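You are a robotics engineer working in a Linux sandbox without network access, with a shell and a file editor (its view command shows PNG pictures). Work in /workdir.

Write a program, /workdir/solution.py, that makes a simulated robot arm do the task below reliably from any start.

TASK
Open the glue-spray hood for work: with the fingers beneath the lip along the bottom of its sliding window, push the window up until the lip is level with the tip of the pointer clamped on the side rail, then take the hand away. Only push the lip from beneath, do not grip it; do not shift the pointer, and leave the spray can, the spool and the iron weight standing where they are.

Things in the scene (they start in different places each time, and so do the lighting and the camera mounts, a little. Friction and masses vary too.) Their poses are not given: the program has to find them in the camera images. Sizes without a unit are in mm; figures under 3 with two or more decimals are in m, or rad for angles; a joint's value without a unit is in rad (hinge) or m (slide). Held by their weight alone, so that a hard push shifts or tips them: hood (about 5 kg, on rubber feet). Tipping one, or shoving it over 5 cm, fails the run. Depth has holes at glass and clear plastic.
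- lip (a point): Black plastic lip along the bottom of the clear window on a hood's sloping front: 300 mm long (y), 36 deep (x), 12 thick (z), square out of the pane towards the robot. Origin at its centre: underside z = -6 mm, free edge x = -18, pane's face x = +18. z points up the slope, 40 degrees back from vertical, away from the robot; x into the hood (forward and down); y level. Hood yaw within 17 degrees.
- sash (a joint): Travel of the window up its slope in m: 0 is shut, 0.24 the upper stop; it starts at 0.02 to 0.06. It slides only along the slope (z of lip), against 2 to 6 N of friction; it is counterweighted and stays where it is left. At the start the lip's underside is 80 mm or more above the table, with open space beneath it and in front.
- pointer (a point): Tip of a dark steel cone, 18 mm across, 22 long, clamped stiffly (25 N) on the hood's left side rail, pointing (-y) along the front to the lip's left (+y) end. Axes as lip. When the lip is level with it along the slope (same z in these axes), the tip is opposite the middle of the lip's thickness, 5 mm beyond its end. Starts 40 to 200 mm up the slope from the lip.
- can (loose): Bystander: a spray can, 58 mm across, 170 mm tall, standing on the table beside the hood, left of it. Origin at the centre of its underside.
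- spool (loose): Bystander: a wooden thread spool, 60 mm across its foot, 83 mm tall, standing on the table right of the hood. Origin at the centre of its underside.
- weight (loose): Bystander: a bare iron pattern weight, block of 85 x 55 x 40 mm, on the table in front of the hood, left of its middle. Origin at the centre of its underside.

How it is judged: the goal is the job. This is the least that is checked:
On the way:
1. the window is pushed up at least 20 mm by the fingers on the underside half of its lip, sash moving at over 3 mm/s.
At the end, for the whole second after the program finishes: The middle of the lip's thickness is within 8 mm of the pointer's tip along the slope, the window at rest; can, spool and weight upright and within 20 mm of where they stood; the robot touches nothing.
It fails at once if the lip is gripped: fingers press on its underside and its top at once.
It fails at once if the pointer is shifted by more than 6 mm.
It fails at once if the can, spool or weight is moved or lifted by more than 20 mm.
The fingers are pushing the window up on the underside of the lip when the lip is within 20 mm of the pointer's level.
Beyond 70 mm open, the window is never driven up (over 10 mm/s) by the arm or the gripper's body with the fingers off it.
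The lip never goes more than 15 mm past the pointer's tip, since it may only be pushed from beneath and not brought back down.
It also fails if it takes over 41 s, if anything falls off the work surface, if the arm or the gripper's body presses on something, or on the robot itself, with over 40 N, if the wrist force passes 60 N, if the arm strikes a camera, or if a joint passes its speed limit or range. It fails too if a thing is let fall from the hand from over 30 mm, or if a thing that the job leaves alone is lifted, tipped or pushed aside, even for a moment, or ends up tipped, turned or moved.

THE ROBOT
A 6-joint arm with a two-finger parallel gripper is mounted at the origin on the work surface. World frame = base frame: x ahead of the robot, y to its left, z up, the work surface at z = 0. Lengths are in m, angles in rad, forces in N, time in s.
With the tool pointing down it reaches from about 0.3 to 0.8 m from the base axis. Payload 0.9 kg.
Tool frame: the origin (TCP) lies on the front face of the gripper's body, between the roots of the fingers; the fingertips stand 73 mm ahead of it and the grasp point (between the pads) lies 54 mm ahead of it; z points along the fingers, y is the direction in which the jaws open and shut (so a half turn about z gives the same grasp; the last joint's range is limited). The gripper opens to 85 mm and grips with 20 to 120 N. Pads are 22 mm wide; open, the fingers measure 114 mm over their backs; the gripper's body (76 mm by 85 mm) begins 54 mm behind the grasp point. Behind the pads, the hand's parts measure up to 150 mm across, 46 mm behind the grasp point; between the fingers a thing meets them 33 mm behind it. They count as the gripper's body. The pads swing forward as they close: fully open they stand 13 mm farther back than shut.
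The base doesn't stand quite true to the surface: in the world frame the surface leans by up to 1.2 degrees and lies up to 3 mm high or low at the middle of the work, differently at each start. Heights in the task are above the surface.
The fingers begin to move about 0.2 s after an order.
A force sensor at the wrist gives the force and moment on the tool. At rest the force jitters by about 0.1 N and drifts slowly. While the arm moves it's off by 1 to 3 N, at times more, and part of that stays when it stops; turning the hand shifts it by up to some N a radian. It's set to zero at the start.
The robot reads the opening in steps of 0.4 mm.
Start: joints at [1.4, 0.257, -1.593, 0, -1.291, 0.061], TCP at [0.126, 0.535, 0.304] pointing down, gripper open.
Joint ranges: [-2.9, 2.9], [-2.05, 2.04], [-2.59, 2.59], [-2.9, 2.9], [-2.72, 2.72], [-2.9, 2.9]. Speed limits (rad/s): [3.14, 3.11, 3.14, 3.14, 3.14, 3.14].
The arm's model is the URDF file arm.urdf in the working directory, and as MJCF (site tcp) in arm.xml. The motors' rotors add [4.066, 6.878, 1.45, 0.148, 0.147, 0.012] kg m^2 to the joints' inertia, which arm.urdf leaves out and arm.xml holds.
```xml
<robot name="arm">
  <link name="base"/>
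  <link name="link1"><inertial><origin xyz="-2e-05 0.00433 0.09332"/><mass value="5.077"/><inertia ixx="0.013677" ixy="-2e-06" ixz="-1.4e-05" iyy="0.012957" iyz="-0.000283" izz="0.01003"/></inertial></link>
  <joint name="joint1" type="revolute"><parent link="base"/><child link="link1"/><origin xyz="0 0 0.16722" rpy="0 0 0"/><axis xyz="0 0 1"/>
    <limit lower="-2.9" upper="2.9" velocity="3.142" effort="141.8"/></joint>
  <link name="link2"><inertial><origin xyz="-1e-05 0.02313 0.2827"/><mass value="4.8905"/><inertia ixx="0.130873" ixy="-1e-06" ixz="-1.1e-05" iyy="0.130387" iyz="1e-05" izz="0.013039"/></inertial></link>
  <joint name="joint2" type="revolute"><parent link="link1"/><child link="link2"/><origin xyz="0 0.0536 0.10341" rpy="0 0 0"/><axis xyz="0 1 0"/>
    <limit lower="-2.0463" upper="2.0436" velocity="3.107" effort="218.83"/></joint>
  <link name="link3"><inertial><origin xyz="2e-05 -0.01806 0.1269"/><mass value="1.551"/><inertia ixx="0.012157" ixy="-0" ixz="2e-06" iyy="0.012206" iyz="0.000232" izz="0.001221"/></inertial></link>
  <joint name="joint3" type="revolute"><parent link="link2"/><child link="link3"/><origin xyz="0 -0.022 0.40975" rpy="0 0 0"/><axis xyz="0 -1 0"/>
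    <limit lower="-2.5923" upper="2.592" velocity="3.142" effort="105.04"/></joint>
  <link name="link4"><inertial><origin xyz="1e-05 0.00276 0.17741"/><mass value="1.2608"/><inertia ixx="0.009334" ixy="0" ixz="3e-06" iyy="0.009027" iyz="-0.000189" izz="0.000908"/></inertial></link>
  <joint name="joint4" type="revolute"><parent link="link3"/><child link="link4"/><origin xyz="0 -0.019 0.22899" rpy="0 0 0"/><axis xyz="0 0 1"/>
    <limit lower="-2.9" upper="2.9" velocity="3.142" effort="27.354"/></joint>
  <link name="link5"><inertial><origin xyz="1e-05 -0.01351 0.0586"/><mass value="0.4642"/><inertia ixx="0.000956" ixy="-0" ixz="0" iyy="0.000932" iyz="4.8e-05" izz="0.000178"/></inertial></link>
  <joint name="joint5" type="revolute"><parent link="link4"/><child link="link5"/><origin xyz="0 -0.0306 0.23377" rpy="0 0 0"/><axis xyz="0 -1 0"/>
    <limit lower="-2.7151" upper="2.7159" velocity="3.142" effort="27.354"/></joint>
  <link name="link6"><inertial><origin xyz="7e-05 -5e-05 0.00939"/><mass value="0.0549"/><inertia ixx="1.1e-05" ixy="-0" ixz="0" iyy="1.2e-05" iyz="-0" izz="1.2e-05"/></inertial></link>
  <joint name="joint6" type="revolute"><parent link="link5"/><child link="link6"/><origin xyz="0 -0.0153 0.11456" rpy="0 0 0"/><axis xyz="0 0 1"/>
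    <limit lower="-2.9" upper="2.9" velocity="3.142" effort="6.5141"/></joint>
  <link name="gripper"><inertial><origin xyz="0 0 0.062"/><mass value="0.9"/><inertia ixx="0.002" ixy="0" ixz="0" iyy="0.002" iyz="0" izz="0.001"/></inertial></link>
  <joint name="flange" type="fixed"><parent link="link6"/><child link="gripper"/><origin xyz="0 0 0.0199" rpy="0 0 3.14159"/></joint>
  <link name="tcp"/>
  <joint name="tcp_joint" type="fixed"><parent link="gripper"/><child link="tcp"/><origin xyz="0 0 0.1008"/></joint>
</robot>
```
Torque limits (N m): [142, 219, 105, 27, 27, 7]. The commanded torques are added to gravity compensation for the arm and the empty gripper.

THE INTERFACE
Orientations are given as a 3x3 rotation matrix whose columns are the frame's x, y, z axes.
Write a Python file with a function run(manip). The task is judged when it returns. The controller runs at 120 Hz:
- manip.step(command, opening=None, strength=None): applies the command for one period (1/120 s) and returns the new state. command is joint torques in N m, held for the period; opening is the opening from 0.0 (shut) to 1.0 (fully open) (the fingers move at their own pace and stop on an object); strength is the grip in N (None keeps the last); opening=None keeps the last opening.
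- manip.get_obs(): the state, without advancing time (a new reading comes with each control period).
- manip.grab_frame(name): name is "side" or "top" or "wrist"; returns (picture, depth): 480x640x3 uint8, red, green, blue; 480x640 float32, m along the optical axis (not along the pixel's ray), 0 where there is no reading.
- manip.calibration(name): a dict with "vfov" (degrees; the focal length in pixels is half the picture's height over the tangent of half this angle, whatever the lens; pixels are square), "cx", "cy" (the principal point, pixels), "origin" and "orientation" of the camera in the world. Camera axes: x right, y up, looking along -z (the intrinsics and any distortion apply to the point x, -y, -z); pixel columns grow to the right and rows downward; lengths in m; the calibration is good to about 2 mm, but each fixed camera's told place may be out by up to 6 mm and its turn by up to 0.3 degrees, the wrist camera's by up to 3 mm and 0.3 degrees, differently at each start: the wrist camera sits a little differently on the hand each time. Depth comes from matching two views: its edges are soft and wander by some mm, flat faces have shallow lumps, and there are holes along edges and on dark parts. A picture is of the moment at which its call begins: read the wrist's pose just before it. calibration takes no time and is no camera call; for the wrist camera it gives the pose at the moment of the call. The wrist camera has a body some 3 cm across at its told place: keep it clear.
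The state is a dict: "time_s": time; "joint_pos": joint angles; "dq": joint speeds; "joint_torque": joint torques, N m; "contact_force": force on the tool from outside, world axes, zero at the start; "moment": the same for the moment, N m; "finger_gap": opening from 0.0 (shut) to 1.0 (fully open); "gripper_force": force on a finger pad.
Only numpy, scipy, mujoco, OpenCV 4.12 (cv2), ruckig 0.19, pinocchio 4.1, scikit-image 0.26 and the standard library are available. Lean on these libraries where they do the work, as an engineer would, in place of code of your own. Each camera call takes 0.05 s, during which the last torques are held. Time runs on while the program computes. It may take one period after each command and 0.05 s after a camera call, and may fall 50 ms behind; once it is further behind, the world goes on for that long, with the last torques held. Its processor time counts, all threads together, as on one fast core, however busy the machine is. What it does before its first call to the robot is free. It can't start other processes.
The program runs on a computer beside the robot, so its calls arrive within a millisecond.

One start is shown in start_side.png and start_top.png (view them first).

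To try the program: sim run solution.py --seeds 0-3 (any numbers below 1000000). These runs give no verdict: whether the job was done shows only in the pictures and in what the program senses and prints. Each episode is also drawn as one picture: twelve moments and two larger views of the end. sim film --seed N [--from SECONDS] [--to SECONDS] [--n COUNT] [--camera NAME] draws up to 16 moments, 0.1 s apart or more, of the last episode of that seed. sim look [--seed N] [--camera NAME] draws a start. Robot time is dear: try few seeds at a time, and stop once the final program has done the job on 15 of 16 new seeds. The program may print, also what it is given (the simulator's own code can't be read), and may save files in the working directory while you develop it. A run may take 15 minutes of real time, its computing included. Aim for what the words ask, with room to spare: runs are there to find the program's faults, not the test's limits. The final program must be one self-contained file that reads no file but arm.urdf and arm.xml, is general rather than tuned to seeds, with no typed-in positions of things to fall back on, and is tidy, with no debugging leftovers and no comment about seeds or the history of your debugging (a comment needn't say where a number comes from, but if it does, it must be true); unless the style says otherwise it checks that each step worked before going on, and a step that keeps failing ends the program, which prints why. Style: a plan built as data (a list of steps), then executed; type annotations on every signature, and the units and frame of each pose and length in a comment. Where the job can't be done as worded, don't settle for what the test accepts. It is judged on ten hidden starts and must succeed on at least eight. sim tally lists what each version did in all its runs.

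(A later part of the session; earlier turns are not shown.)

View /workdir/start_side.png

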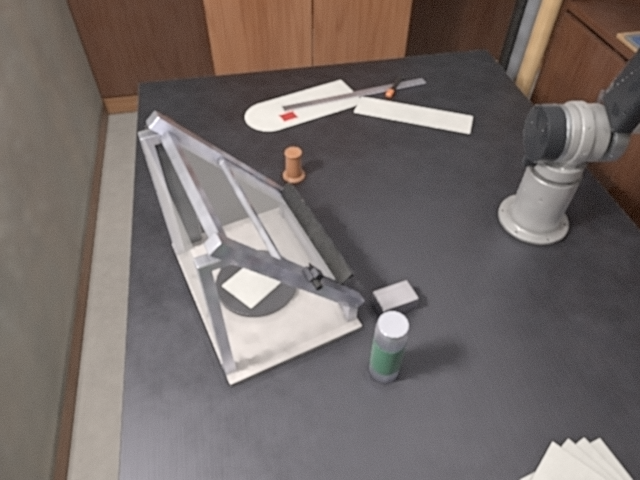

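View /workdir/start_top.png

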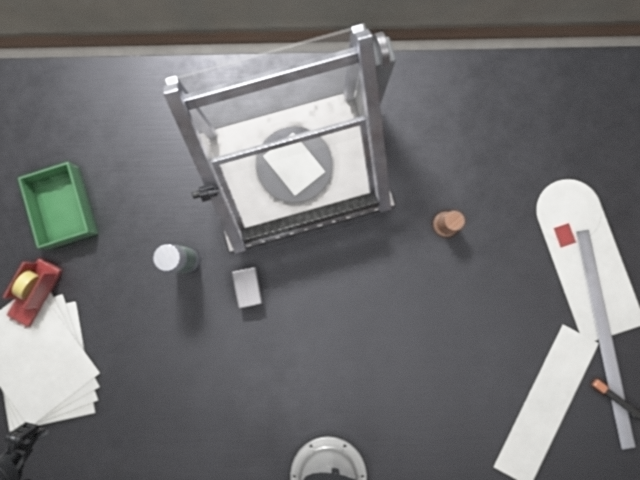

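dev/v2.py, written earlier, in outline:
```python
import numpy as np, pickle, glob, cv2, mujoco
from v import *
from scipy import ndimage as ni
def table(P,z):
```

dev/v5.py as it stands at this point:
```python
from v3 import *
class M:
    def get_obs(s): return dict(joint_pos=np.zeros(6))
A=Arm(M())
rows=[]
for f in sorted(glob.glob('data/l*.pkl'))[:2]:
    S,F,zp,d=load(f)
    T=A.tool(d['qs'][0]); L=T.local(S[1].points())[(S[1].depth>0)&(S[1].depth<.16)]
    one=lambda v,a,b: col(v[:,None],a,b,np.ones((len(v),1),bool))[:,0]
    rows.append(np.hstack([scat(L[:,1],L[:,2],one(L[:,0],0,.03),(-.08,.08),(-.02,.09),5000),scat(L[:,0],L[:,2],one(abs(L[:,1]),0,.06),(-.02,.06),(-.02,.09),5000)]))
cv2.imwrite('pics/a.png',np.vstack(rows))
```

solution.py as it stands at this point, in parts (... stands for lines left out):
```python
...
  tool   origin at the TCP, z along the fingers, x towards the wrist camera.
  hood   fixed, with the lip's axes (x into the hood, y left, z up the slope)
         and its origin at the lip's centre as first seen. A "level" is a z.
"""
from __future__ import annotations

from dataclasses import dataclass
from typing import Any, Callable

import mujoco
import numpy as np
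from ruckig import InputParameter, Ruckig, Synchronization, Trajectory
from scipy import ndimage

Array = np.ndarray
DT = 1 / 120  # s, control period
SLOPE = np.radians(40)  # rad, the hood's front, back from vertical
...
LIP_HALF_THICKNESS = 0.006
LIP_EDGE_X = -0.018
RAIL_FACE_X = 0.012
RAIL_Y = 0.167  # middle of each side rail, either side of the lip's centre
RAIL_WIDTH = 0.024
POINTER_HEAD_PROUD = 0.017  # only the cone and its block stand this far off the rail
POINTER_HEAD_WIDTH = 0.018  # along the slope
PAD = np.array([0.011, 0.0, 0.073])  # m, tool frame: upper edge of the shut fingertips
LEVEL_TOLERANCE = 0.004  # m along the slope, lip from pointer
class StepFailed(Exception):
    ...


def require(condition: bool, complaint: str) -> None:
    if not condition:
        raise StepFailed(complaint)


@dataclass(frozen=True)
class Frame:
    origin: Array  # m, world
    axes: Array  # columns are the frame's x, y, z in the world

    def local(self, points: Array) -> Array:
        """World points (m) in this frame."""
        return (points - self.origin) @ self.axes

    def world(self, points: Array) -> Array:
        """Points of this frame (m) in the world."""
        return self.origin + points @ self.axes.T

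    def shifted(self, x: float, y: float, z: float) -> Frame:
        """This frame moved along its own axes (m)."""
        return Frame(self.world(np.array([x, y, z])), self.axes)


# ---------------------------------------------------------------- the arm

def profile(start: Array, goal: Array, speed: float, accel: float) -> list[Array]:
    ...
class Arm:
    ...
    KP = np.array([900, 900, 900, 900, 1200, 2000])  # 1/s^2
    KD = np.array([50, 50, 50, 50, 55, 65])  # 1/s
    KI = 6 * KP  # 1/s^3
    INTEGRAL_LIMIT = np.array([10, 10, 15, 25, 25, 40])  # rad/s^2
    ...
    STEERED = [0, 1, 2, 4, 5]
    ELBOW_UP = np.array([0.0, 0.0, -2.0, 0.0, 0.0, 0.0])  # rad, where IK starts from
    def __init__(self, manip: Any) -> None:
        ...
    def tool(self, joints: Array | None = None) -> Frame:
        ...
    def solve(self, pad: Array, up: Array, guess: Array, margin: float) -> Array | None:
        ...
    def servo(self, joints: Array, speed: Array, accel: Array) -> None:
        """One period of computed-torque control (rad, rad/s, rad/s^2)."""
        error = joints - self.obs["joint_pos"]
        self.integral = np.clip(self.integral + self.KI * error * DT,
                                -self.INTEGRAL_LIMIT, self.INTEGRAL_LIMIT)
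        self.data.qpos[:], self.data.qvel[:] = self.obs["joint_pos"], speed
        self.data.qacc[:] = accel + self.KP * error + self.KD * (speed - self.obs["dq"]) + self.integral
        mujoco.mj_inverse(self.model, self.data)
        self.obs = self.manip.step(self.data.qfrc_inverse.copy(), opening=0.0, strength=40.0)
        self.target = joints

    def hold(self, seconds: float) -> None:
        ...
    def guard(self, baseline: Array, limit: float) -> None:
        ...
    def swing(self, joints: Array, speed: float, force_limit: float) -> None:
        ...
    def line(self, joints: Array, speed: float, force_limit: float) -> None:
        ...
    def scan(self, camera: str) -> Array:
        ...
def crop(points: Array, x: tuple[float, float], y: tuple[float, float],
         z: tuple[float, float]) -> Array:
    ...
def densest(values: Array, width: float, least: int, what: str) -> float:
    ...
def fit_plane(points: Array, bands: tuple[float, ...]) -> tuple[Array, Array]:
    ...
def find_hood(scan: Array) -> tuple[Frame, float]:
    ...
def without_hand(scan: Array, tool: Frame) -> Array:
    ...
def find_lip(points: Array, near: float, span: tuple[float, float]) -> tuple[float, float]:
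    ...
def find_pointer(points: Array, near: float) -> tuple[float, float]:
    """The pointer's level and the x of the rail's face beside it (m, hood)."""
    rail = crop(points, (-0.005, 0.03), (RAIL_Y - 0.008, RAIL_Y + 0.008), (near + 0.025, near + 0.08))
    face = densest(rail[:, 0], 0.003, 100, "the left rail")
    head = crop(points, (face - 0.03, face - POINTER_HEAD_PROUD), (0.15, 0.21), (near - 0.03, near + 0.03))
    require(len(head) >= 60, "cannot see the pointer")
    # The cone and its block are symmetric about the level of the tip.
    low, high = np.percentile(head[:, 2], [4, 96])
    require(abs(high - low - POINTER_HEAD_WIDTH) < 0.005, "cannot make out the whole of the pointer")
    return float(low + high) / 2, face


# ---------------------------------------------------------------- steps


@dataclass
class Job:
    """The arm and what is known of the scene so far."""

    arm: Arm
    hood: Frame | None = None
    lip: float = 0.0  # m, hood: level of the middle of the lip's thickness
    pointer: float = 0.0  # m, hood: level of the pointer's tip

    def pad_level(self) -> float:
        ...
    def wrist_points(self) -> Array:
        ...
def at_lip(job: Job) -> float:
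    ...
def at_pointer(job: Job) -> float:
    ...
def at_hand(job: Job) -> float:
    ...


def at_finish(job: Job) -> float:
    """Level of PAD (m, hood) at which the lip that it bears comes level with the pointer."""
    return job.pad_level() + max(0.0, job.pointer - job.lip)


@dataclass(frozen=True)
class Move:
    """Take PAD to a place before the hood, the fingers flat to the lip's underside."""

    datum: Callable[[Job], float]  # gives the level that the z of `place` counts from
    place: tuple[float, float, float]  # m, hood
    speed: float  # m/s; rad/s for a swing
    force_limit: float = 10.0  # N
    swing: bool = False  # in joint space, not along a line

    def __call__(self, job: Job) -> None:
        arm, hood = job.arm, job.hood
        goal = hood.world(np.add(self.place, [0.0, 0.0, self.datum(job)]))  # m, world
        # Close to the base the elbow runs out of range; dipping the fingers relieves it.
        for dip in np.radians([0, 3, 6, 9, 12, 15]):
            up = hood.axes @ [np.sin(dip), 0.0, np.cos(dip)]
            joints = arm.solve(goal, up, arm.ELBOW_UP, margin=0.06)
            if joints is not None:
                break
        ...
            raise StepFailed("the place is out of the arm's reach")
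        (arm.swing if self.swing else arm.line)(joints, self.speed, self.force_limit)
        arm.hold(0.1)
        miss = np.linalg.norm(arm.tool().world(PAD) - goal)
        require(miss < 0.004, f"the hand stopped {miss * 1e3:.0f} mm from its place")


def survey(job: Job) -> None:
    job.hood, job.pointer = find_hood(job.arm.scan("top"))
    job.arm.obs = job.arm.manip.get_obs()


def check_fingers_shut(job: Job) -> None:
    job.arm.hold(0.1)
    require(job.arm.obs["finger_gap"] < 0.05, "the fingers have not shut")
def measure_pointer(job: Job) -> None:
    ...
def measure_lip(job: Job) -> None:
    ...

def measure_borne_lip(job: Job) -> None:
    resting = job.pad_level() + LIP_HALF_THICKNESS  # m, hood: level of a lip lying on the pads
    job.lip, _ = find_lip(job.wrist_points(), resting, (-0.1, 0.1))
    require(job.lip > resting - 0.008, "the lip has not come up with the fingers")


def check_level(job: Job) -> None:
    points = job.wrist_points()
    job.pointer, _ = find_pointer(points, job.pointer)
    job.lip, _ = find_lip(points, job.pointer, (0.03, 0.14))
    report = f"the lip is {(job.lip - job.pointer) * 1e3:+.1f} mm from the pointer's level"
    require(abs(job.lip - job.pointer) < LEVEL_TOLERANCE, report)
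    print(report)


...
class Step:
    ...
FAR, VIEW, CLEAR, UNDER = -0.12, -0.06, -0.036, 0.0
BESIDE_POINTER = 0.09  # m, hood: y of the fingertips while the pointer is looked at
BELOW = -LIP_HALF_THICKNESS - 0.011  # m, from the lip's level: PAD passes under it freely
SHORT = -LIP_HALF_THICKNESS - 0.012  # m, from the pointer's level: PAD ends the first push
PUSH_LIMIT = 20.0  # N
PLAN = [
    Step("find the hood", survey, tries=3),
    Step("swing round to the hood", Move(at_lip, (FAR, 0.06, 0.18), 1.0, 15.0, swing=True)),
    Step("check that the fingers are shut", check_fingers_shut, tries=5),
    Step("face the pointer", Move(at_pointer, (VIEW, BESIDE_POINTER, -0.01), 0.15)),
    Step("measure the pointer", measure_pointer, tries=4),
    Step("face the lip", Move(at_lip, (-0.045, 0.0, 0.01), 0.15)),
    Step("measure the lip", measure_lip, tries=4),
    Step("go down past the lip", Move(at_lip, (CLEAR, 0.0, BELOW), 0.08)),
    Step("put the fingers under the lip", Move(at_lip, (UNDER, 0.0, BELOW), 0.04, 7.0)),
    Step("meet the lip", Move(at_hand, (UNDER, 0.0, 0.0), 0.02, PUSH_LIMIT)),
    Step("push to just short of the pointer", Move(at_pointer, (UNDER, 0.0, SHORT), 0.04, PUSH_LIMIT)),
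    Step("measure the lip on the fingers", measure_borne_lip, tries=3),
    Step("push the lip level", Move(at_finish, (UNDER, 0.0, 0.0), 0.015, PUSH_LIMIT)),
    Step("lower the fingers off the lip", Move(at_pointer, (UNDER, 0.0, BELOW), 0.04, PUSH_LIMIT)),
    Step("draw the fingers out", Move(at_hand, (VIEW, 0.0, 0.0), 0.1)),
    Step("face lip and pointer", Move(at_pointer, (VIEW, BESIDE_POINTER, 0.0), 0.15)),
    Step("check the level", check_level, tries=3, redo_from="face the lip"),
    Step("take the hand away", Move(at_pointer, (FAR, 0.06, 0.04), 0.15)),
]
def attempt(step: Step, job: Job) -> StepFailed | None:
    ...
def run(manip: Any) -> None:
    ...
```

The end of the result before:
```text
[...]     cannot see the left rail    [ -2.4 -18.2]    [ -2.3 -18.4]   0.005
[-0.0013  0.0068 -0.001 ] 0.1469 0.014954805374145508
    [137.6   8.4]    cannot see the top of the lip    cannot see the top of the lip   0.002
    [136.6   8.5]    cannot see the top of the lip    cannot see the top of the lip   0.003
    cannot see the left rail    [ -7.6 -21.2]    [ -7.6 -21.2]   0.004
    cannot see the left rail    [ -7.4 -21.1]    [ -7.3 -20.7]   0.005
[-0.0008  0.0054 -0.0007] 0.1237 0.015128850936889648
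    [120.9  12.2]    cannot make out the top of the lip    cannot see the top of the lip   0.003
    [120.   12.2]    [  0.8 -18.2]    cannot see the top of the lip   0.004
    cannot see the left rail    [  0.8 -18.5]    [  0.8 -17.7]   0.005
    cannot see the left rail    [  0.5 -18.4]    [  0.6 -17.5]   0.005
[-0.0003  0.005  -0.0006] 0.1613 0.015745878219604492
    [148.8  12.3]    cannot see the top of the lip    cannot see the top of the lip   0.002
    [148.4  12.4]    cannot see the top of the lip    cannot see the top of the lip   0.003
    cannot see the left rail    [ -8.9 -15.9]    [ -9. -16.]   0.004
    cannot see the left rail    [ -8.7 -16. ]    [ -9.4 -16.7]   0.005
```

```bash
cd /workdir; python - <<'E'
s=open('solution.py').read()
s=s.replace('''    pointer: float = 0.0  # m, hood: level of the pointer's tip
''','''    pointer: float = 0.0  # m, hood: level of the pointer's tip
    pushed_to: float = 0.0  # m, hood: level of PAD at the end of the last push
''')
s=s.replace('''at which the lip that it bears comes level with the pointer."""
    return job.pad_level() + max(0.0, job.pointer - job.lip)''','''at which the lip comes level with the pointer."""
    return job.pushed_to + max(0.0, job.pointer - job.lip)''')
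s=s.replace('''

def survey(job''','''

@dataclass(frozen=True)
class Push(Move):
    """A move up the slope with the lip on the fingers."""

    force_limit: float = 20.0  # N

    def __call__(self, job: Job) -> None:
        super().__call__(job)
        job.pushed_to = job.pad_level()


def survey(job''')
s=s.replace("(0.15, 0.21), (near - 0.03","(0.16, 0.21), (near - 0.03")
s=s[:s.index('def check_level')]+'''def measure_both(job: Job) -> None:
    points = job.wrist_points()
    job.pointer, _ = find_pointer(points, job.pointer)
    job.lip, _ = find_lip(points, job.pointer, (0.03, 0.14))


def check_not_short(job: Job) -> None:
    short = job.pointer - job.lip
    require(short < LEVEL_TOLERANCE, f"the lip is {short * 1e3:.1f} mm short of the pointer")


def check_not_past(job: Job) -> None:
    past = job.lip - job.pointer
    require(past < LEVEL_TOLERANCE, f"the lip is {past * 1e3:.1f} mm past the pointer")
    print(f"window open: the lip is {past * 1e3:+.1f} mm from the pointer's level")


# ---------------------------------------------------------------- the plan


@dataclass(frozen=True)
class Step:
    name: str
    action: Callable[[Job], None]  # raises StepFailed if it did not work
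    tries: int = 1
    remedy: tuple[Step, ...] = ()  # carried out before each further try


FAR, VIEW, CLEAR, UNDER = -0.12, -0.06, -0.036, 0.0  # m, hood: x of the fingertips
BESIDE_POINTER = 0.09  # m, hood: y of the fingertips while the pointer is looked at
BELOW = -LIP_HALF_THICKNESS - 0.011  # m, from the lip's level: PAD passes under it freely
SHORT = -LIP_HALF_THICKNESS - 0.012  # m, from the pointer's level: PAD ends the first push

GET_UNDER_LIP = [
    Step("go before the gap under the lip", Move(at_lip, (CLEAR, 0.0, BELOW), 0.1)),
    Step("put the fingers under the lip", Move(at_lip, (UNDER, 0.0, BELOW), 0.04, force_limit=7.0)),
]
FINISH_AND_LOOK = [
    Step("push the lip level", Push(at_finish, (UNDER, 0.0, 0.0), 0.015)),
    Step("lower the fingers off the lip", Move(at_pointer, (UNDER, 0.0, BELOW), 0.04, force_limit=20.0)),
    Step("draw the fingers out", Move(at_hand, (VIEW, 0.0, 0.0), 0.1)),
    Step("face lip and pointer", Move(at_pointer, (VIEW, BESIDE_POINTER, -0.015), 0.15)),
    Step("measure lip and pointer", measure_both, tries=4),
]
PLAN = [
    Step("find the hood", survey, tries=3),
    Step("swing round to the hood", Move(at_lip, (FAR, 0.06, 0.18), 1.0, force_limit=15.0, swing=True)),
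    Step("check that the fingers are shut", check_fingers_shut, tries=5),
    Step("face the pointer", Move(at_pointer, (VIEW, BESIDE_POINTER, -0.035), 0.15)),
    Step("measure the pointer", measure_pointer, tries=4),
    Step("face the lip", Move(at_lip, (-0.045, 0.0, 0.01), 0.15)),
    Step("measure the lip", measure_lip, tries=4),
    *GET_UNDER_LIP,
    Step("push to just short of the pointer", Push(at_pointer, (UNDER, 0.0, SHORT), 0.04)),
    Step("measure the lip on the fingers", measure_borne_lip, tries=4),
    *FINISH_AND_LOOK,
    Step("check that the lip is high enough", check_not_short, tries=2,
         remedy=(*GET_UNDER_LIP, *FINISH_AND_LOOK)),
    Step("take the hand away", Move(at_pointer, (FAR, 0.06, 0.04), 0.15)),
    Step("check that the lip is not too high", check_not_past),
]


def execute(steps: Sequence[Step], job: Job) -> None:
    """Carry out the steps in order; raises StepFailed at one that keeps failing."""
    for step in steps:
        for tries_left in reversed(range(step.tries)):
            try:
                step.action(job)
                break
            except StepFailed as failure:
                if not tries_left:
                    raise StepFailed(f"'{step.name}': {failure}") from None
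                print(f"'{step.name}': {failure}; trying again")
            execute(step.remedy, job)


def run(manip: Any) -> None:
    job = Job(Arm(manip))
    try:
        execute(PLAN, job)
    except StepFailed as failure:
        print(f"stopped at {failure}")
    job.arm.hold(0.3)
'''
s=s.replace("import Any, Callable","import Any, Callable, Sequence")
open('solution.py','w').write(s)
E
cat > dev/mk.sh <<'E'
cp solution.py dev/trace.py; cat >> dev/trace.py <<'F'

_run=run
def run(manip):
    import pickle, dataclasses
    np.set_printoptions(precision=1,suppress=True,linewidth=200)
    rec=dict(frames=[],log=[])
    class W:
        def __getattr__(s,n): return getattr(manip,n)
        def grab_frame(s,n):
            c=manip.calibration(n); r=manip.grab_frame(n); rec['frames'].append((n,c)+tuple(r)); return r
        def step(s,t,**k):
            o=manip.step(t,**k); rec['log'].append(np.r_[o['time_s'],o['joint_pos'],o['contact_force'],t]); return o
    def wrap(st):
        def f(job):
            st.action(job); o=job.arm.obs; rec['job']=(job.hood.origin,job.hood.axes,job.lip,job.pointer)
            print(f"{o['time_s']:5.1f} {st.name:36s} lip {job.lip*1e3:6.1f} ptr {job.pointer*1e3:6.1f} pad",job.hood.local(job.arm.tool().world(PAD))*1e3,'F',o['contact_force']@job.hood.axes,'q3 %.2f'%o['joint_pos'][2],'dir',np.degrees(np.arcsin(job.arm.tool().axes[:,2]@job.hood.axes[:,1:])))
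        return dataclasses.replace(st,action=f)
    PLAN[:]=[wrap(s) for s in PLAN]
    _run(W()); print(rec['job'][0]*1e3)
    pickle.dump(rec,open('/workdir/data/r%.4f.pkl'%rec['job'][0][0],'wb'))
F
E
sh dev/mk.sh; sim run dev/trace.py --seeds 2-4
```

```text
seed 2: ran (19.74 s, 0.05 s of it while the program computed)
  peaks (forces smoothed over 0.04 s; joint_speed as a share of its limit): {'wrist_N': 5.66, 'joint_speed': 0.32}
  printed:
      0.1 find the hood                        lip    0.0 ptr  148.1 pad [-495.4  471.7 -281.4] F [-0.3  0.1  0. ] q3 -1.59 dir [ -0.9 -50.1]
      2.2 swing round to the hood              lip    0.0 ptr  148.1 pad [-120.    59.8  180. ] F [-0.3 -0.7 -0.7] q3 -2.12 dir [13.2  0. ]
      2.3 check that the fingers are shut      lip    0.0 ptr  148.1 pad [-120.    59.8  180. ] F [-0.3 -0.9 -0.6] q3 -2.12 dir [13.2  0. ]
      3.6 face the pointer                     lip    0.0 ptr  148.1 pad [-60.   90.  113.2] F [-0.3 -0.6 -0.3] q3 -2.22 dir [15.5  0. ]
      3.9 measure the pointer                  lip    0.0 ptr  136.9 pad [-56.6  90.  113.1] F [-0.2 -0.5 -0.2] q3 -2.22 dir [15.5  0. ]
      5.5 face the lip                         lip    0.0 ptr  136.9 pad [-45.    0.   10.1] F [-0.5 -0.2 -0.7] q3 -2.47 dir [9.9 0. ]
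      5.8 measure the lip                      lip   -7.6 ptr  136.9 pad [-44.7  -0.   10. ] F [-0.7 -0.5 -0.5] q3 -2.47 dir [9.9 0. ]
      6.7 go before the gap under the lip      lip   -7.6 ptr  136.9 pad [-36.    0.  -24.5] F [-0.3 -0.7 -0.6] q3 -2.52 dir [10.3  0. ]
      8.0 put the fingers under the lip        lip   -7.6 ptr  136.9 pad [  0.   -0.  -24.6] F [-0.3 -0.5 -0.6] q3 -2.46 dir [9.7 0. ]
     11.9 push to just short of the pointer    lip   -7.6 ptr  136.9 pad [ -0.2   0.1 119.4] F [-2.  -0.7 -2.6] q3 -2.17 dir [8.1 0.1]
     12.2 measure the lip on the fingers       lip  122.4 ptr  136.9 pad [ -0.    0.1 119.4] F [-0.4 -0.7 -0.5] q3 -2.17 dir [8.1 0.1]
     13.5 push the lip level                   lip  122.4 ptr  136.9 pad [  0.  -0. 134.] F [ 1.5  0.9 -4.2] q3 -2.14 dir [8. 0.]
     14.2 lower the fingers off the lip        lip  122.4 ptr  136.9 pad [  0.   0. 120.] F [-0.2 -0.4 -0.7] q3 -2.17 dir [8.1 0. ]
     15.3 draw the fingers out                 lip  122.4 ptr  136.9 pad [-60.    0.  119.9] F [-0.5 -0.6 -0.7] q3 -2.24 dir [ 8.7 -0. ]
     16.6 face lip and pointer                 lip  122.4 ptr  136.9 pad [-60.   90.  121.9] F [-0.1 -0.5 -0.5] q3 -2.20 dir [15.4 -0. ]
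     16.9 measure lip and pointer              lip  136.8 ptr  137.5 pad [-60.   90.  121.9] F [ 0.  -0.6 -0.6] q3 -2.20 dir [15.4 -0. ]
     16.9 check that the lip is high enough    lip  136.8 ptr  137.5 pad [-60.   90.  121.9] F [ 0.  -0.6 -0.6] q3 -2.20 dir [15.4 -0. ]
     18.1 take the hand away                   lip  136.8 ptr  137.5 pad [-120.    60.   177.4] F [-0.3 -0.5 -0.6] q3 -2.13 dir [13.3 -0. ]
    window open: the lip is -0.6 mm from the pointer's level
     18.1 check that the lip is not too high   lip  136.8 ptr  137.5 pad [-120.    60.   177.4] F [-0.3 -0.5 -0.6] q3 -2.13 dir [13.3 -0. ]
    [557.5 -44.5 123.7]
seed 3: ran (19.1 s, 0.05 s of it while the program computed)
  peaks (forces smoothed over 0.04 s; joint_speed as a share of its limit): {'wrist_N': 6.19, 'joint_speed': 0.32}
  printed:
      0.1 find the hood                        lip    0.0 ptr  134.2 pad [-367.3  618.9 -134.6] F [ 0.1 -0.  -0.1] q3 -1.59 dir [ -0.1 -51.2]
      2.2 swing round to the hood              lip    0.0 ptr  134.2 pad [-120.    59.8  180. ] F [ 0.1 -0.8 -0.3] q3 -2.26 dir [1.1 0. ]
      2.3 check that the fingers are shut      lip    0.0 ptr  134.2 pad [-120.    59.8  180. ] F [ 0.  -0.5 -0.4] q3 -2.26 dir [1.1 0. ]
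      3.7 face the pointer                     lip    0.0 ptr  134.2 pad [-60.   90.   99.3] F [-0.3 -0.6 -0.1] q3 -2.40 dir [3.6 0. ]
      4.0 measure the pointer                  lip    0.0 ptr  128.0 pad [-57.7  90.   99.3] F [ 0.1 -0.8 -0.2] q3 -2.40 dir [3.6 0. ]
      5.5 face the lip                         lip    0.0 ptr  128.0 pad [-45.   -0.   10.1] F [-0.1 -0.7 -0.1] q3 -2.52 dir [-4.1 -3. ]
      5.8 measure the lip                      lip   -1.4 ptr  128.0 pad [-46.7  -0.   10. ] F [-0.1 -0.5 -0.1] q3 -2.52 dir [-4.1 -3. ]
      6.7 go before the gap under the lip      lip   -1.4 ptr  128.0 pad [-36.   -0.  -18.3] F [-0.4 -0.4 -0. ] q3 -2.53 dir [-4. -6.]
      7.9 put the fingers under the lip        lip   -1.4 ptr  128.0 pad [ -0.   -0.  -18.4] F [-0.2 -0.7 -0.3] q3 -2.52 dir [-4.1  0. ]
     11.5 push to just short of the pointer    lip   -1.4 ptr  128.0 pad [ -0.   -0.  110.1] F [ 2.3 -0.8 -4.8] q3 -2.29 dir [-3.6  0. ]
     11.8 measure the lip on the fingers       lip  115.4 ptr  128.0 pad [ -0.   -0.  110.1] F [ 2.4 -0.5 -4.6] q3 -2.29 dir [-3.6  0. ]
     12.9 push the lip level                   lip  115.4 ptr  128.0 pad [ -0.   -0.  122.8] F [ 2.1 -0.3 -4.5] q3 -2.26 dir [-3.5  0. ]
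     13.6 lower the fingers off the lip        lip  115.4 ptr  128.0 pad [ -0.1   0.3 111.2] F [ 0.  -0.3 -0.4] q3 -2.28 dir [-3.5  0. ]
     14.7 draw the fingers out                 lip  115.4 ptr  128.0 pad [-60.   -0.  111.2] F [-0.4 -0.4 -0.3] q3 -2.36 dir [-3.9 -0. ]
     15.9 face lip and pointer                 lip  115.4 ptr  128.0 pad [-60.1  90.  112.6] F [ 0.1 -0.8  0.2] q3 -2.37 dir [ 3.5 -0.1]
     16.3 measure lip and pointer              lip  128.1 ptr  128.3 pad [-60.1  90.  112.6] F [ 0.2 -0.8  0.2] q3 -2.37 dir [ 3.5 -0.1]
     16.3 check that the lip is high enough    lip  128.1 ptr  128.3 pad [-60.1  90.  112.6] F [ 0.2 -0.8  0.2] q3 -2.37 dir [ 3.5 -0.1]
     17.5 take the hand away                   lip  128.1 ptr  128.3 pad [-120.    60.   168.2] F [-0.2 -0.5 -0.1] q3 -2.28 dir [ 1.1 -0. ]
    window open: the lip is -0.2 mm from the pointer's level
     17.5 check that the lip is not too high   lip  128.1 ptr  128.3 pad [-120.    60.   168.2] F [-0.2 -0.5 -0.1] q3 -2.28 dir [ 1.1 -0. ]
    [527.1 -55.2 104.2]
seed 4: ran (18.27 s, 0.05 s of it while the program computed)
  peaks (forces smoothed over 0.04 s; joint_speed as a share of its limit): {'wrist_N': 4.83, 'joint_speed': 0.32}
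  printed:
      0.1 find the hood                        lip    0.0 ptr  107.8 pad [-521.9  411.3 -302. ] F [0.1 0.3 0.1] q3 -1.59 dir [  0.3 -49.3]
      2.2 swing round to the hood              lip    0.0 ptr  107.8 pad [-120.    59.8  180.1] F [ 0.5  1.8 -0.9] q3 -2.02 dir [17.5  0. ]
      2.3 check that the fingers are shut      lip    0.0 ptr  107.8 pad [-120.    59.8  180.1] F [ 0.3  1.9 -0.6] q3 -2.02 dir [17.5  0. ]
      3.8 face the pointer                     lip    0.0 ptr  107.8 pad [-60.   90.   72.8] F [ 0.3  1.7 -0.2] q3 -2.20 dir [20.2  0. ]
      4.1 measure the pointer                  lip    0.0 ptr  105.8 pad [-62.8  90.   72.8] F [ 0.3  1.5 -0.5] q3 -2.20 dir [20.2  0. ]
      5.5 face the lip                         lip    0.0 ptr  105.8 pad [-45.   0.  10.] F [ 0.3  1.6 -0.4] q3 -2.36 dir [14.5  0. ]
      5.8 measure the lip                      lip    4.8 ptr  105.8 pad [-46.6  -0.   10. ] F [ 0.3  1.7 -0.4] q3 -2.36 dir [14.5 -0. ]
      6.6 go before the gap under the lip      lip    4.8 ptr  105.8 pad [-36.    0.  -12.1] F [ 0.3  1.3 -0.5] q3 -2.39 dir [14.7  0. ]
      7.8 put the fingers under the lip        lip    4.8 ptr  105.8 pad [  0.   -0.  -12.2] F [ 0.4  1.5 -0.9] q3 -2.33 dir [14.  0.]
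     10.7 push to just short of the pointer    lip    4.8 ptr  105.8 pad [-0.  -0.  87.9] F [-1.1 -1.2 -3.7] q3 -2.13 dir [12.6  0. ]
     11.0 measure the lip on the fingers       lip   93.5 ptr  105.8 pad [-0.   0.  87.9] F [-1.  -1.1 -3.7] q3 -2.13 dir [12.6  0. ]
     12.1 push the lip level                   lip   93.5 ptr  105.8 pad [ -0.1  -0.  100.3] F [ 2.8 -0.  -3.8] q3 -2.10 dir [12.5  0. ]
     12.8 lower the fingers off the lip        lip   93.5 ptr  105.8 pad [-0.  -0.  88.9] F [-0.   1.6 -0.6] q3 -2.13 dir [12.6  0. ]
     13.9 draw the fingers out                 lip   93.5 ptr  105.8 pad [-60.    0.   88.8] F [ 0.4  1.7 -0.6] q3 -2.21 dir [13.6 -0. ]
     15.1 face lip and pointer                 lip   93.5 ptr  105.8 pad [-60.   90.   90.8] F [ 0.2  1.1 -0.7] q3 -2.15 dir [19.7  0. ]
     15.4 measure lip and pointer              lip  105.8 ptr  106.0 pad [-60.   90.   90.8] F [ 0.1  1.2 -0.5] q3 -2.15 dir [19.7  0. ]
     15.4 check that the lip is high enough    lip  105.8 ptr  106.0 pad [-60.   90.   90.8] F [ 0.1  1.2 -0.5] q3 -2.15 dir [19.7  0. ]
     16.7 take the hand away                   lip  105.8 ptr  106.0 pad [-120.   60.  146.] F [ 0.1  1.3 -0.5] q3 -2.10 dir [18. -0.]
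    window open: the lip is -0.2 mm from the pointer's level
     16.7 check that the lip is not too high   lip  105.8 ptr  106.0 pad [-120.   60.  146.] F [ 0.1  1.3 -0.5] q3 -2.10 dir [18. -0.]
    [602.1  -2.8 118.6]
seed 2 drawn, picture: /workdir/pics/film_11_2.png
seed 3 drawn, picture: /workdir/pics/film_11_3.png
seed 4 drawn, picture: /workdir/pics/film_11_4.png
3 run
```

View /workdir/pics/film_11_3.png

```bash
cd /workdir; cat > dev/v6.py <<'E'
import pickle,glob,cv2,numpy as np,sys,os
from v2 import scat
rows=[];pl=[]
for f in sorted(glob.glob('data/r*.pkl'),key=os.path.getmtime)[-int(sys.argv[1]):]:
    d=pickle.load(open(f,'rb')); fr=d['frames']
    g=np.array(d['log']); F=g[:,7:10]@d['job'][1]
    t=np.tile(g[:,0],3)/50; c=np.repeat([[0,0,255],[0,160,0],[255,0,0]],len(g),0)
    p=scat(t,F.T.ravel()/100,c,(0,.4),(-.15,.15),1600)
    rows.append(np.hstack([fr[-2][2][...,::-1],fr[-1][2][...,::-1],cv2.resize(p,(640,480))]))
cv2.imwrite('pics/a.png',np.vstack(rows))
E
python dev/v6.py 3
```

View /workdir/pics/a.png

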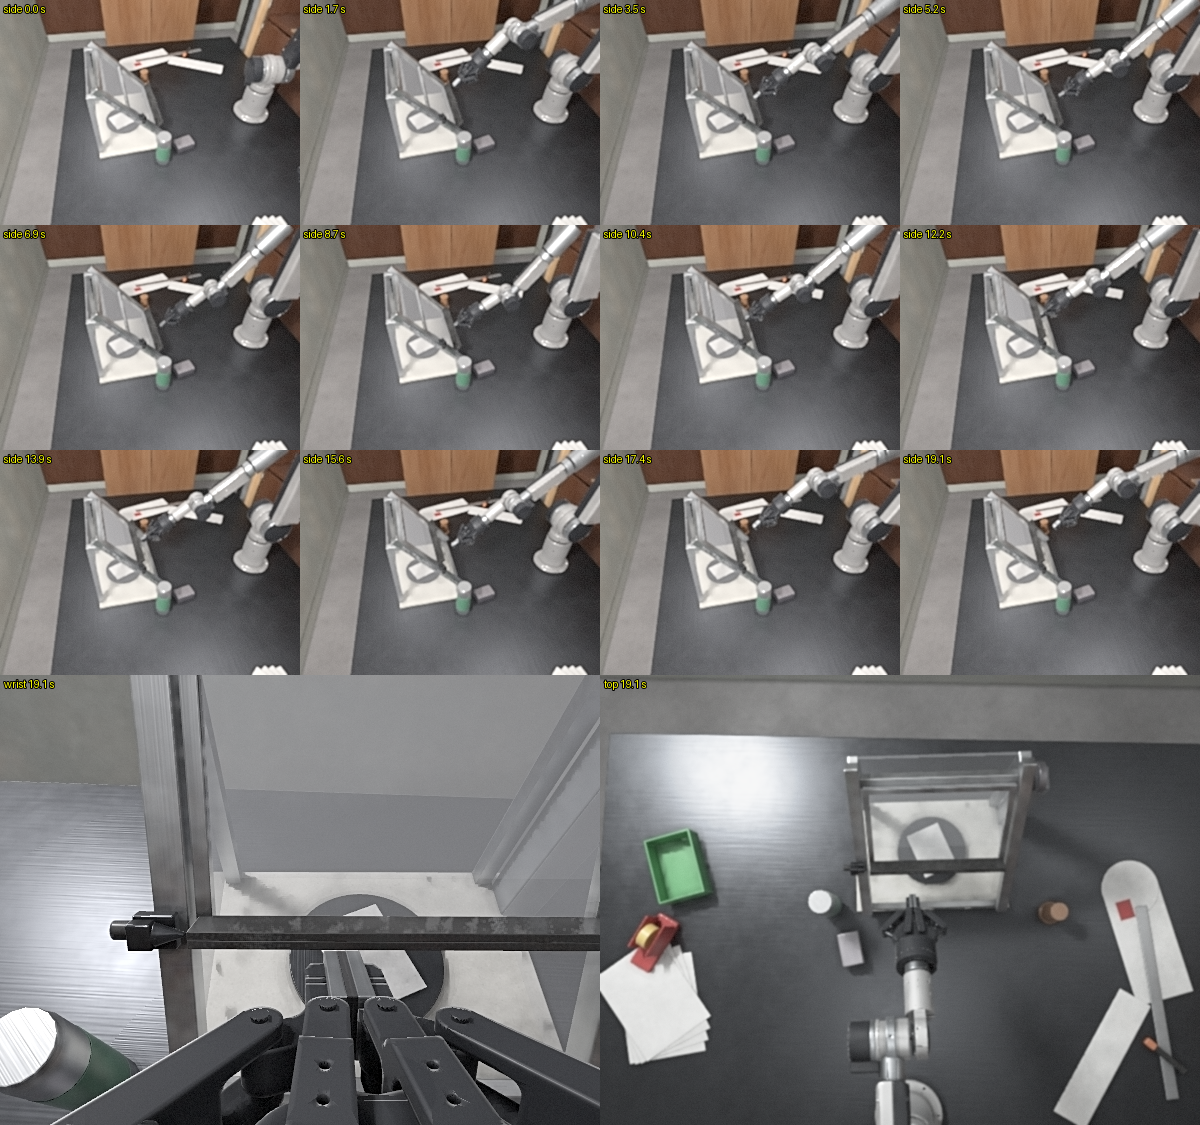

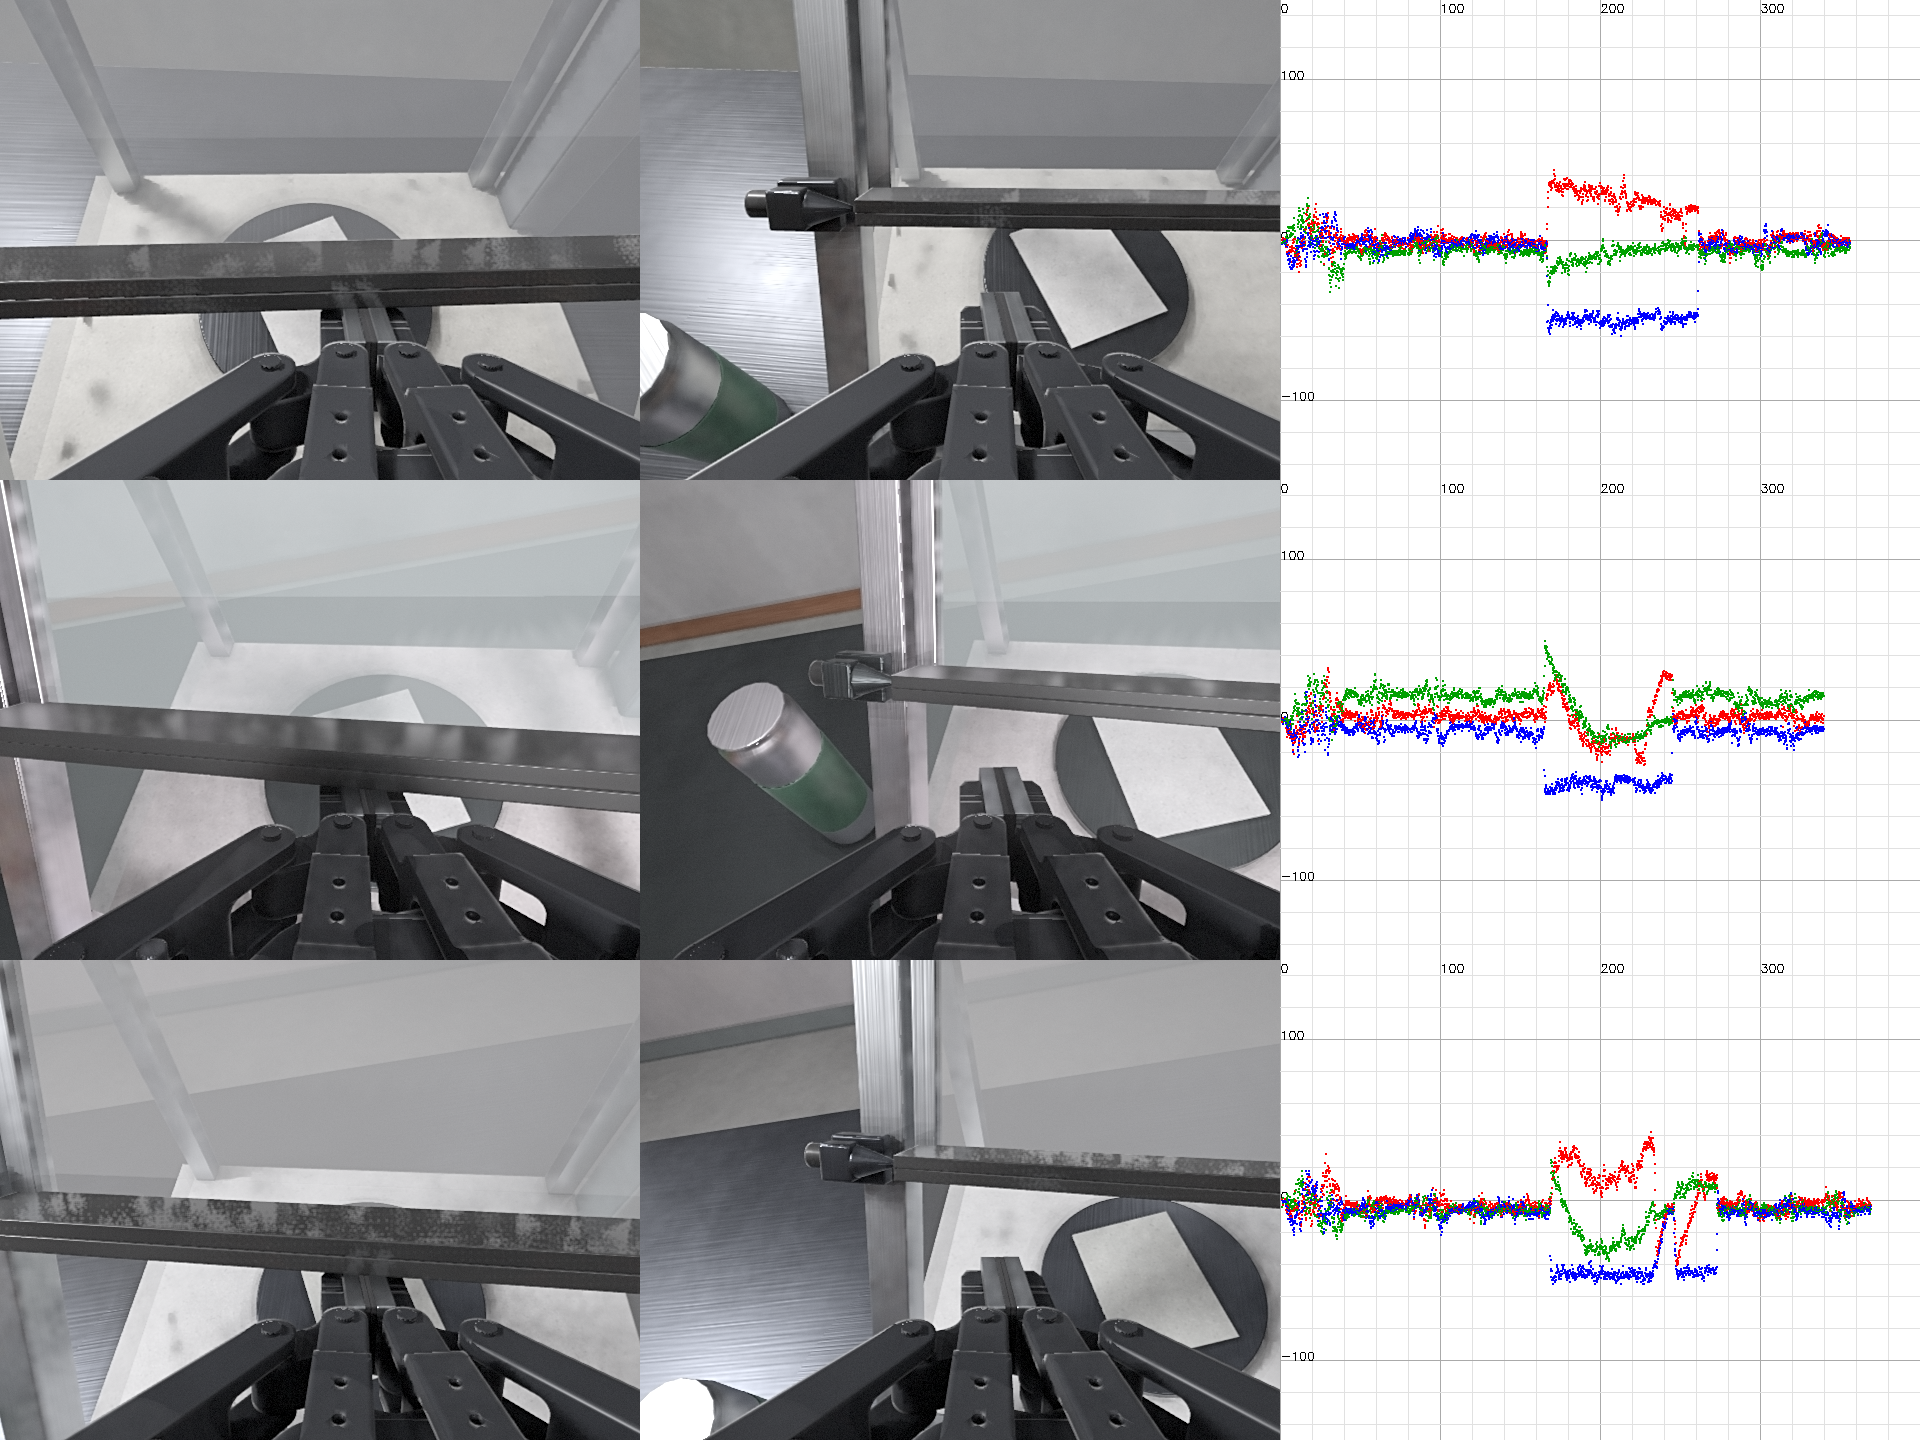

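```bash
cd /workdir; sed -i 's/strength=40.0/strength=20.0/' solution.py; sh dev/mk.sh; sim run dev/trace.py --seeds 5-10 | grep -E "seed|peaks|measure|window|stopped|again|  \[|gap under"
cp dev/trace.py dev/fault.py; cat >> dev/fault.py <<'E'
_i=[s.name for s in PLAN].index("measure the lip on the fingers")
def _bad(job):
    measure_borne_lip(job); job.lip+=0.007
PLAN[_i]=Step(PLAN[_i].name,_bad)
E
sim run dev/fault.py --seeds 1 | tail -12
```

```text
seed 5: ran (18.62 s, 0.05 s of it while the program computed)
  peaks (forces smoothed over 0.04 s; joint_speed as a share of its limit): {'wrist_N': 6.33, 'joint_speed': 0.32}
      3.9 measure the pointer                  lip    0.0 ptr  129.0 pad [-61.4  90.   93.8] F [-0.3 -1.4 -0.5] q3 -2.23 dir [18.3  0. ]
      5.7 measure the lip                      lip    4.2 ptr  129.0 pad [-45.7   0.   10. ] F [ 0.  -0.7 -0.1] q3 -2.43 dir [12.8  0. ]
      6.5 go before the gap under the lip      lip    4.2 ptr  129.0 pad [-36.    0.  -12.7] F [-0.  -1.1 -0.3] q3 -2.45 dir [13.  0.]
     11.5 measure the lip on the fingers       lip  118.3 ptr  129.0 pad [ -0.    0.  111.2] F [ 0.1 -3.9 -4.3] q3 -2.15 dir [10.6  0. ]
     15.8 measure lip and pointer              lip  129.2 ptr  129.4 pad [-60.   90.2 114. ] F [-0.  -1.2 -0.3] q3 -2.18 dir [17.8 -0. ]
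    window open: the lip is -0.3 mm from the pointer's level
    [578.   58.  101.1]
seed 6: ran (18.8 s)
  peaks (forces smoothed over 0.04 s; joint_speed as a share of its limit): {'wrist_N': 7.57, 'joint_speed': 0.32}
      4.0 measure the pointer                  lip    0.0 ptr  115.3 pad [-63.8  90.   85.3] F [-0.1 -1.3  1.4] q3 -2.21 dir [9.5 0. ]
      5.8 measure the lip                      lip   -3.1 ptr  115.3 pad [-45.1   0.   10. ] F [-0.6 -1.2  1.3] q3 -2.37 dir [3. 0.]
      6.6 go before the gap under the lip      lip   -3.1 ptr  115.3 pad [-36.  -0. -20.] F [-0.3 -1.4  1.2] q3 -2.42 dir [3.1 0. ]
     11.5 measure the lip on the fingers       lip  102.6 ptr  115.3 pad [-0.  -0.  97.4] F [-4.5 -2.6 -3.6] q3 -2.12 dir [2.6 0. ]
     16.0 measure lip and pointer              lip  115.9 ptr  115.6 pad [-60.   90.  100.2] F [-0.3 -1.2  1.6] q3 -2.17 dir [ 9.3 -0. ]
    window open: the lip is +0.3 mm from the pointer's level
    [585.8 -35.2 138.4]
seed 7: ran (20.04 s)
  peaks (forces smoothed over 0.04 s; joint_speed as a share of its limit): {'wrist_N': 7.19, 'joint_speed': 0.32}
      3.6 measure the pointer                  lip    0.0 ptr  171.4 pad [-65.   90.  142.6] F [-0.7 -1.2 -0.4] q3 -2.13 dir [20.3 -0. ]
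      5.6 measure the lip                      lip   -2.5 ptr  171.4 pad [-44.3   0.   10. ] F [-0.9 -1.2  0.1] q3 -2.44 dir [16.  0.]
      6.5 go before the gap under the lip      lip   -2.5 ptr  171.4 pad [-36.    0.  -19.5] F [-0.9 -1.4 -0.1] q3 -2.48 dir [16.4  0. ]
     12.7 measure the lip on the fingers       lip  158.7 ptr  171.4 pad [ -0.    0.1 153.7] F [-3.9 -1.6 -3.7] q3 -2.08 dir [12.7  0. ]
     17.2 measure lip and pointer              lip  171.7 ptr  171.8 pad [-60.   90.  156.4] F [-0.2 -1.5 -0.1] q3 -2.10 dir [19.9 -0. ]
    window open: the lip is -0.1 mm from the pointer's level
    [571.3  73.3 116.6]
seed 8: ran (18.1 s, 0.05 s of it while the program computed)
  peaks (forces smoothed over 0.04 s; joint_speed as a share of its limit): {'wrist_N': 6.63, 'joint_speed': 0.32}
      3.9 measure the pointer                  lip    0.0 ptr   87.4 pad [-62.5  90.   64. ] F [ 0.6  1.8 -1.2] q3 -2.29 dir [9.6 0. ]
      5.6 measure the lip                      lip   -5.5 ptr   87.4 pad [-45.9  -0.   10. ] F [ 0.7  2.1 -1.1] q3 -2.40 dir [2.8 0. ]
      6.5 go before the gap under the lip      lip   -5.5 ptr   87.4 pad [-36.   -0.  -22.4] F [ 0.7  2.1 -1.2] q3 -2.45 dir [2.9 0. ]
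     10.7 measure the lip on the fingers       lip   74.0 ptr   87.4 pad [-0.   0.  69.5] F [ 1.9  5.5 -4.9] q3 -2.21 dir [2.5 0. ]
     15.3 measure lip and pointer              lip   87.3 ptr   87.7 pad [-60.   90.   72.4] F [ 0.9  1.8 -1.3] q3 -2.27 dir [ 9.5 -0. ]
    window open: the lip is -0.5 mm from the pointer's level
    [569.2 100.  133. ]
seed 9: ran (19.93 s)
  peaks (forces smoothed over 0.04 s; joint_speed as a share of its limit): {'wrist_N': 5.63, 'joint_speed': 0.32}
      3.8 measure the pointer                  lip    0.0 ptr  156.9 pad [-53.9  90.  131.9] F [-0.6 -0.7 -1.1] q3 -2.10 dir [-0.4 -0. ]
      5.8 measure the lip                      lip   -4.9 ptr  156.9 pad [-46.3  -0.   10. ] F [-1.  -0.5 -0.7] q3 -2.34 dir [-7.5  0. ]
      6.6 go before the gap under the lip      lip   -4.9 ptr  156.9 pad [-36.   -0.  -21.9] F [-0.9 -0.6 -1. ] q3 -2.38 dir [-7.6  0. ]
     12.6 measure the lip on the fingers       lip  143.6 ptr  156.9 pad [  0.   0. 139.] F [-3.8  0.1 -4.5] q3 -1.99 dir [-6.1  0. ]
     17.1 measure lip and pointer              lip  157.0 ptr  156.9 pad [-60.   90.  141.7] F [-0.6 -1.2 -1.3] q3 -2.08 dir [-0.4 -0. ]
    window open: the lip is +0.1 mm from the pointer's level
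    [604.2 -36.  126.8]
seed 10: ran (17.98 s)
  peaks (forces smoothed over 0.04 s; joint_speed as a share of its limit): {'wrist_N': 4.83, 'joint_speed': 0.32}
      4.3 measure the pointer                  lip    0.0 ptr   75.4 pad [-58.5  90.   47.5] F [0.5 0.5 1. ] q3 -2.25 dir [13.8  0. ]
      5.9 measure the lip                      lip    0.2 ptr   75.4 pad [-47.  -0.  10.] F [0.7 0.8 0.8] q3 -2.34 dir [7.5 0. ]
      6.7 go before the gap under the lip      lip    0.2 ptr   75.4 pad [-36.    0.  -16.8] F [0.6 0.6 0.8] q3 -2.38 dir [7.6 0. ]
     10.5 measure the lip on the fingers       lip   61.0 ptr   75.4 pad [ 0.  -0.  57.5] F [-1.5  3.  -2.3] q3 -2.17 dir [6.7 0. ]
     15.2 measure lip and pointer              lip   75.0 ptr   75.7 pad [-60.   90.   60.5] F [0.5 0.9 0.4] q3 -2.22 dir [13.6  0. ]
    window open: the lip is -0.7 mm from the pointer's level
    [602.3 -61.7 116.3]
seed 5 drawn, picture: /workdir/pics/film_17_5.png
seed 6 drawn, picture: /workdir/pics/film_17_6.png
seed 7 drawn, picture: /workdir/pics/film_17_7.png
seed 8 drawn, picture: /workdir/pics/film_17_8.png
seed 9 drawn, picture: /workdir/pics/film_17_9.png
seed 10 drawn, picture: /workdir/pics/film_17_10.png
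     12.5 lower the fingers off the lip        lip  113.0 ptr  119.8 pad [  0.1   0.2 102.8] F [-1.1  0.3 -1.9] q3 -2.16 dir [-2.2 -0. ]
     13.6 draw the fingers out                 lip  113.0 ptr  119.8 pad [-60.   -0.  102.8] F [-0.4  0.3 -1.7] q3 -2.24 dir [-2.4 -0. ]
     14.9 face lip and pointer                 lip  113.0 ptr  119.8 pad [-60.1  89.9 104.1] F [-0.5  0.2 -1.9] q3 -2.24 dir [ 4.2 -0.1]
     15.2 measure lip and pointer              lip  113.3 ptr  120.2 pad [-60.   90.  104.8] F [-0.6  0.1 -2.2] q3 -2.24 dir [ 4.2 -0. ]
    'check that the lip is high enough': the lip is 6.9 mm short of the pointer; trying again
     22.9 check that the lip is high enough    lip  120.2 ptr  120.3 pad [-60.   90.  105.1] F [-0.8  0.4 -1.6] q3 -2.24 dir [ 4.2 -0. ]
     24.1 take the hand away                   lip  120.2 ptr  120.3 pad [-120.    59.9  160.3] F [-0.3  0.3 -2. ] q3 -2.16 dir [ 2. -0.]
    window open: the lip is -0.1 mm from the pointer's level
     24.1 check that the lip is not too high   lip  120.2 ptr  120.3 pad [-120.    59.9  160.3] F [-0.3  0.3 -2. ] q3 -2.16 dir [ 2. -0.]
    [562.6  99.4 110.8]
seed 1 drawn, picture: /workdir/pics/film_18_1.png
1 run
```

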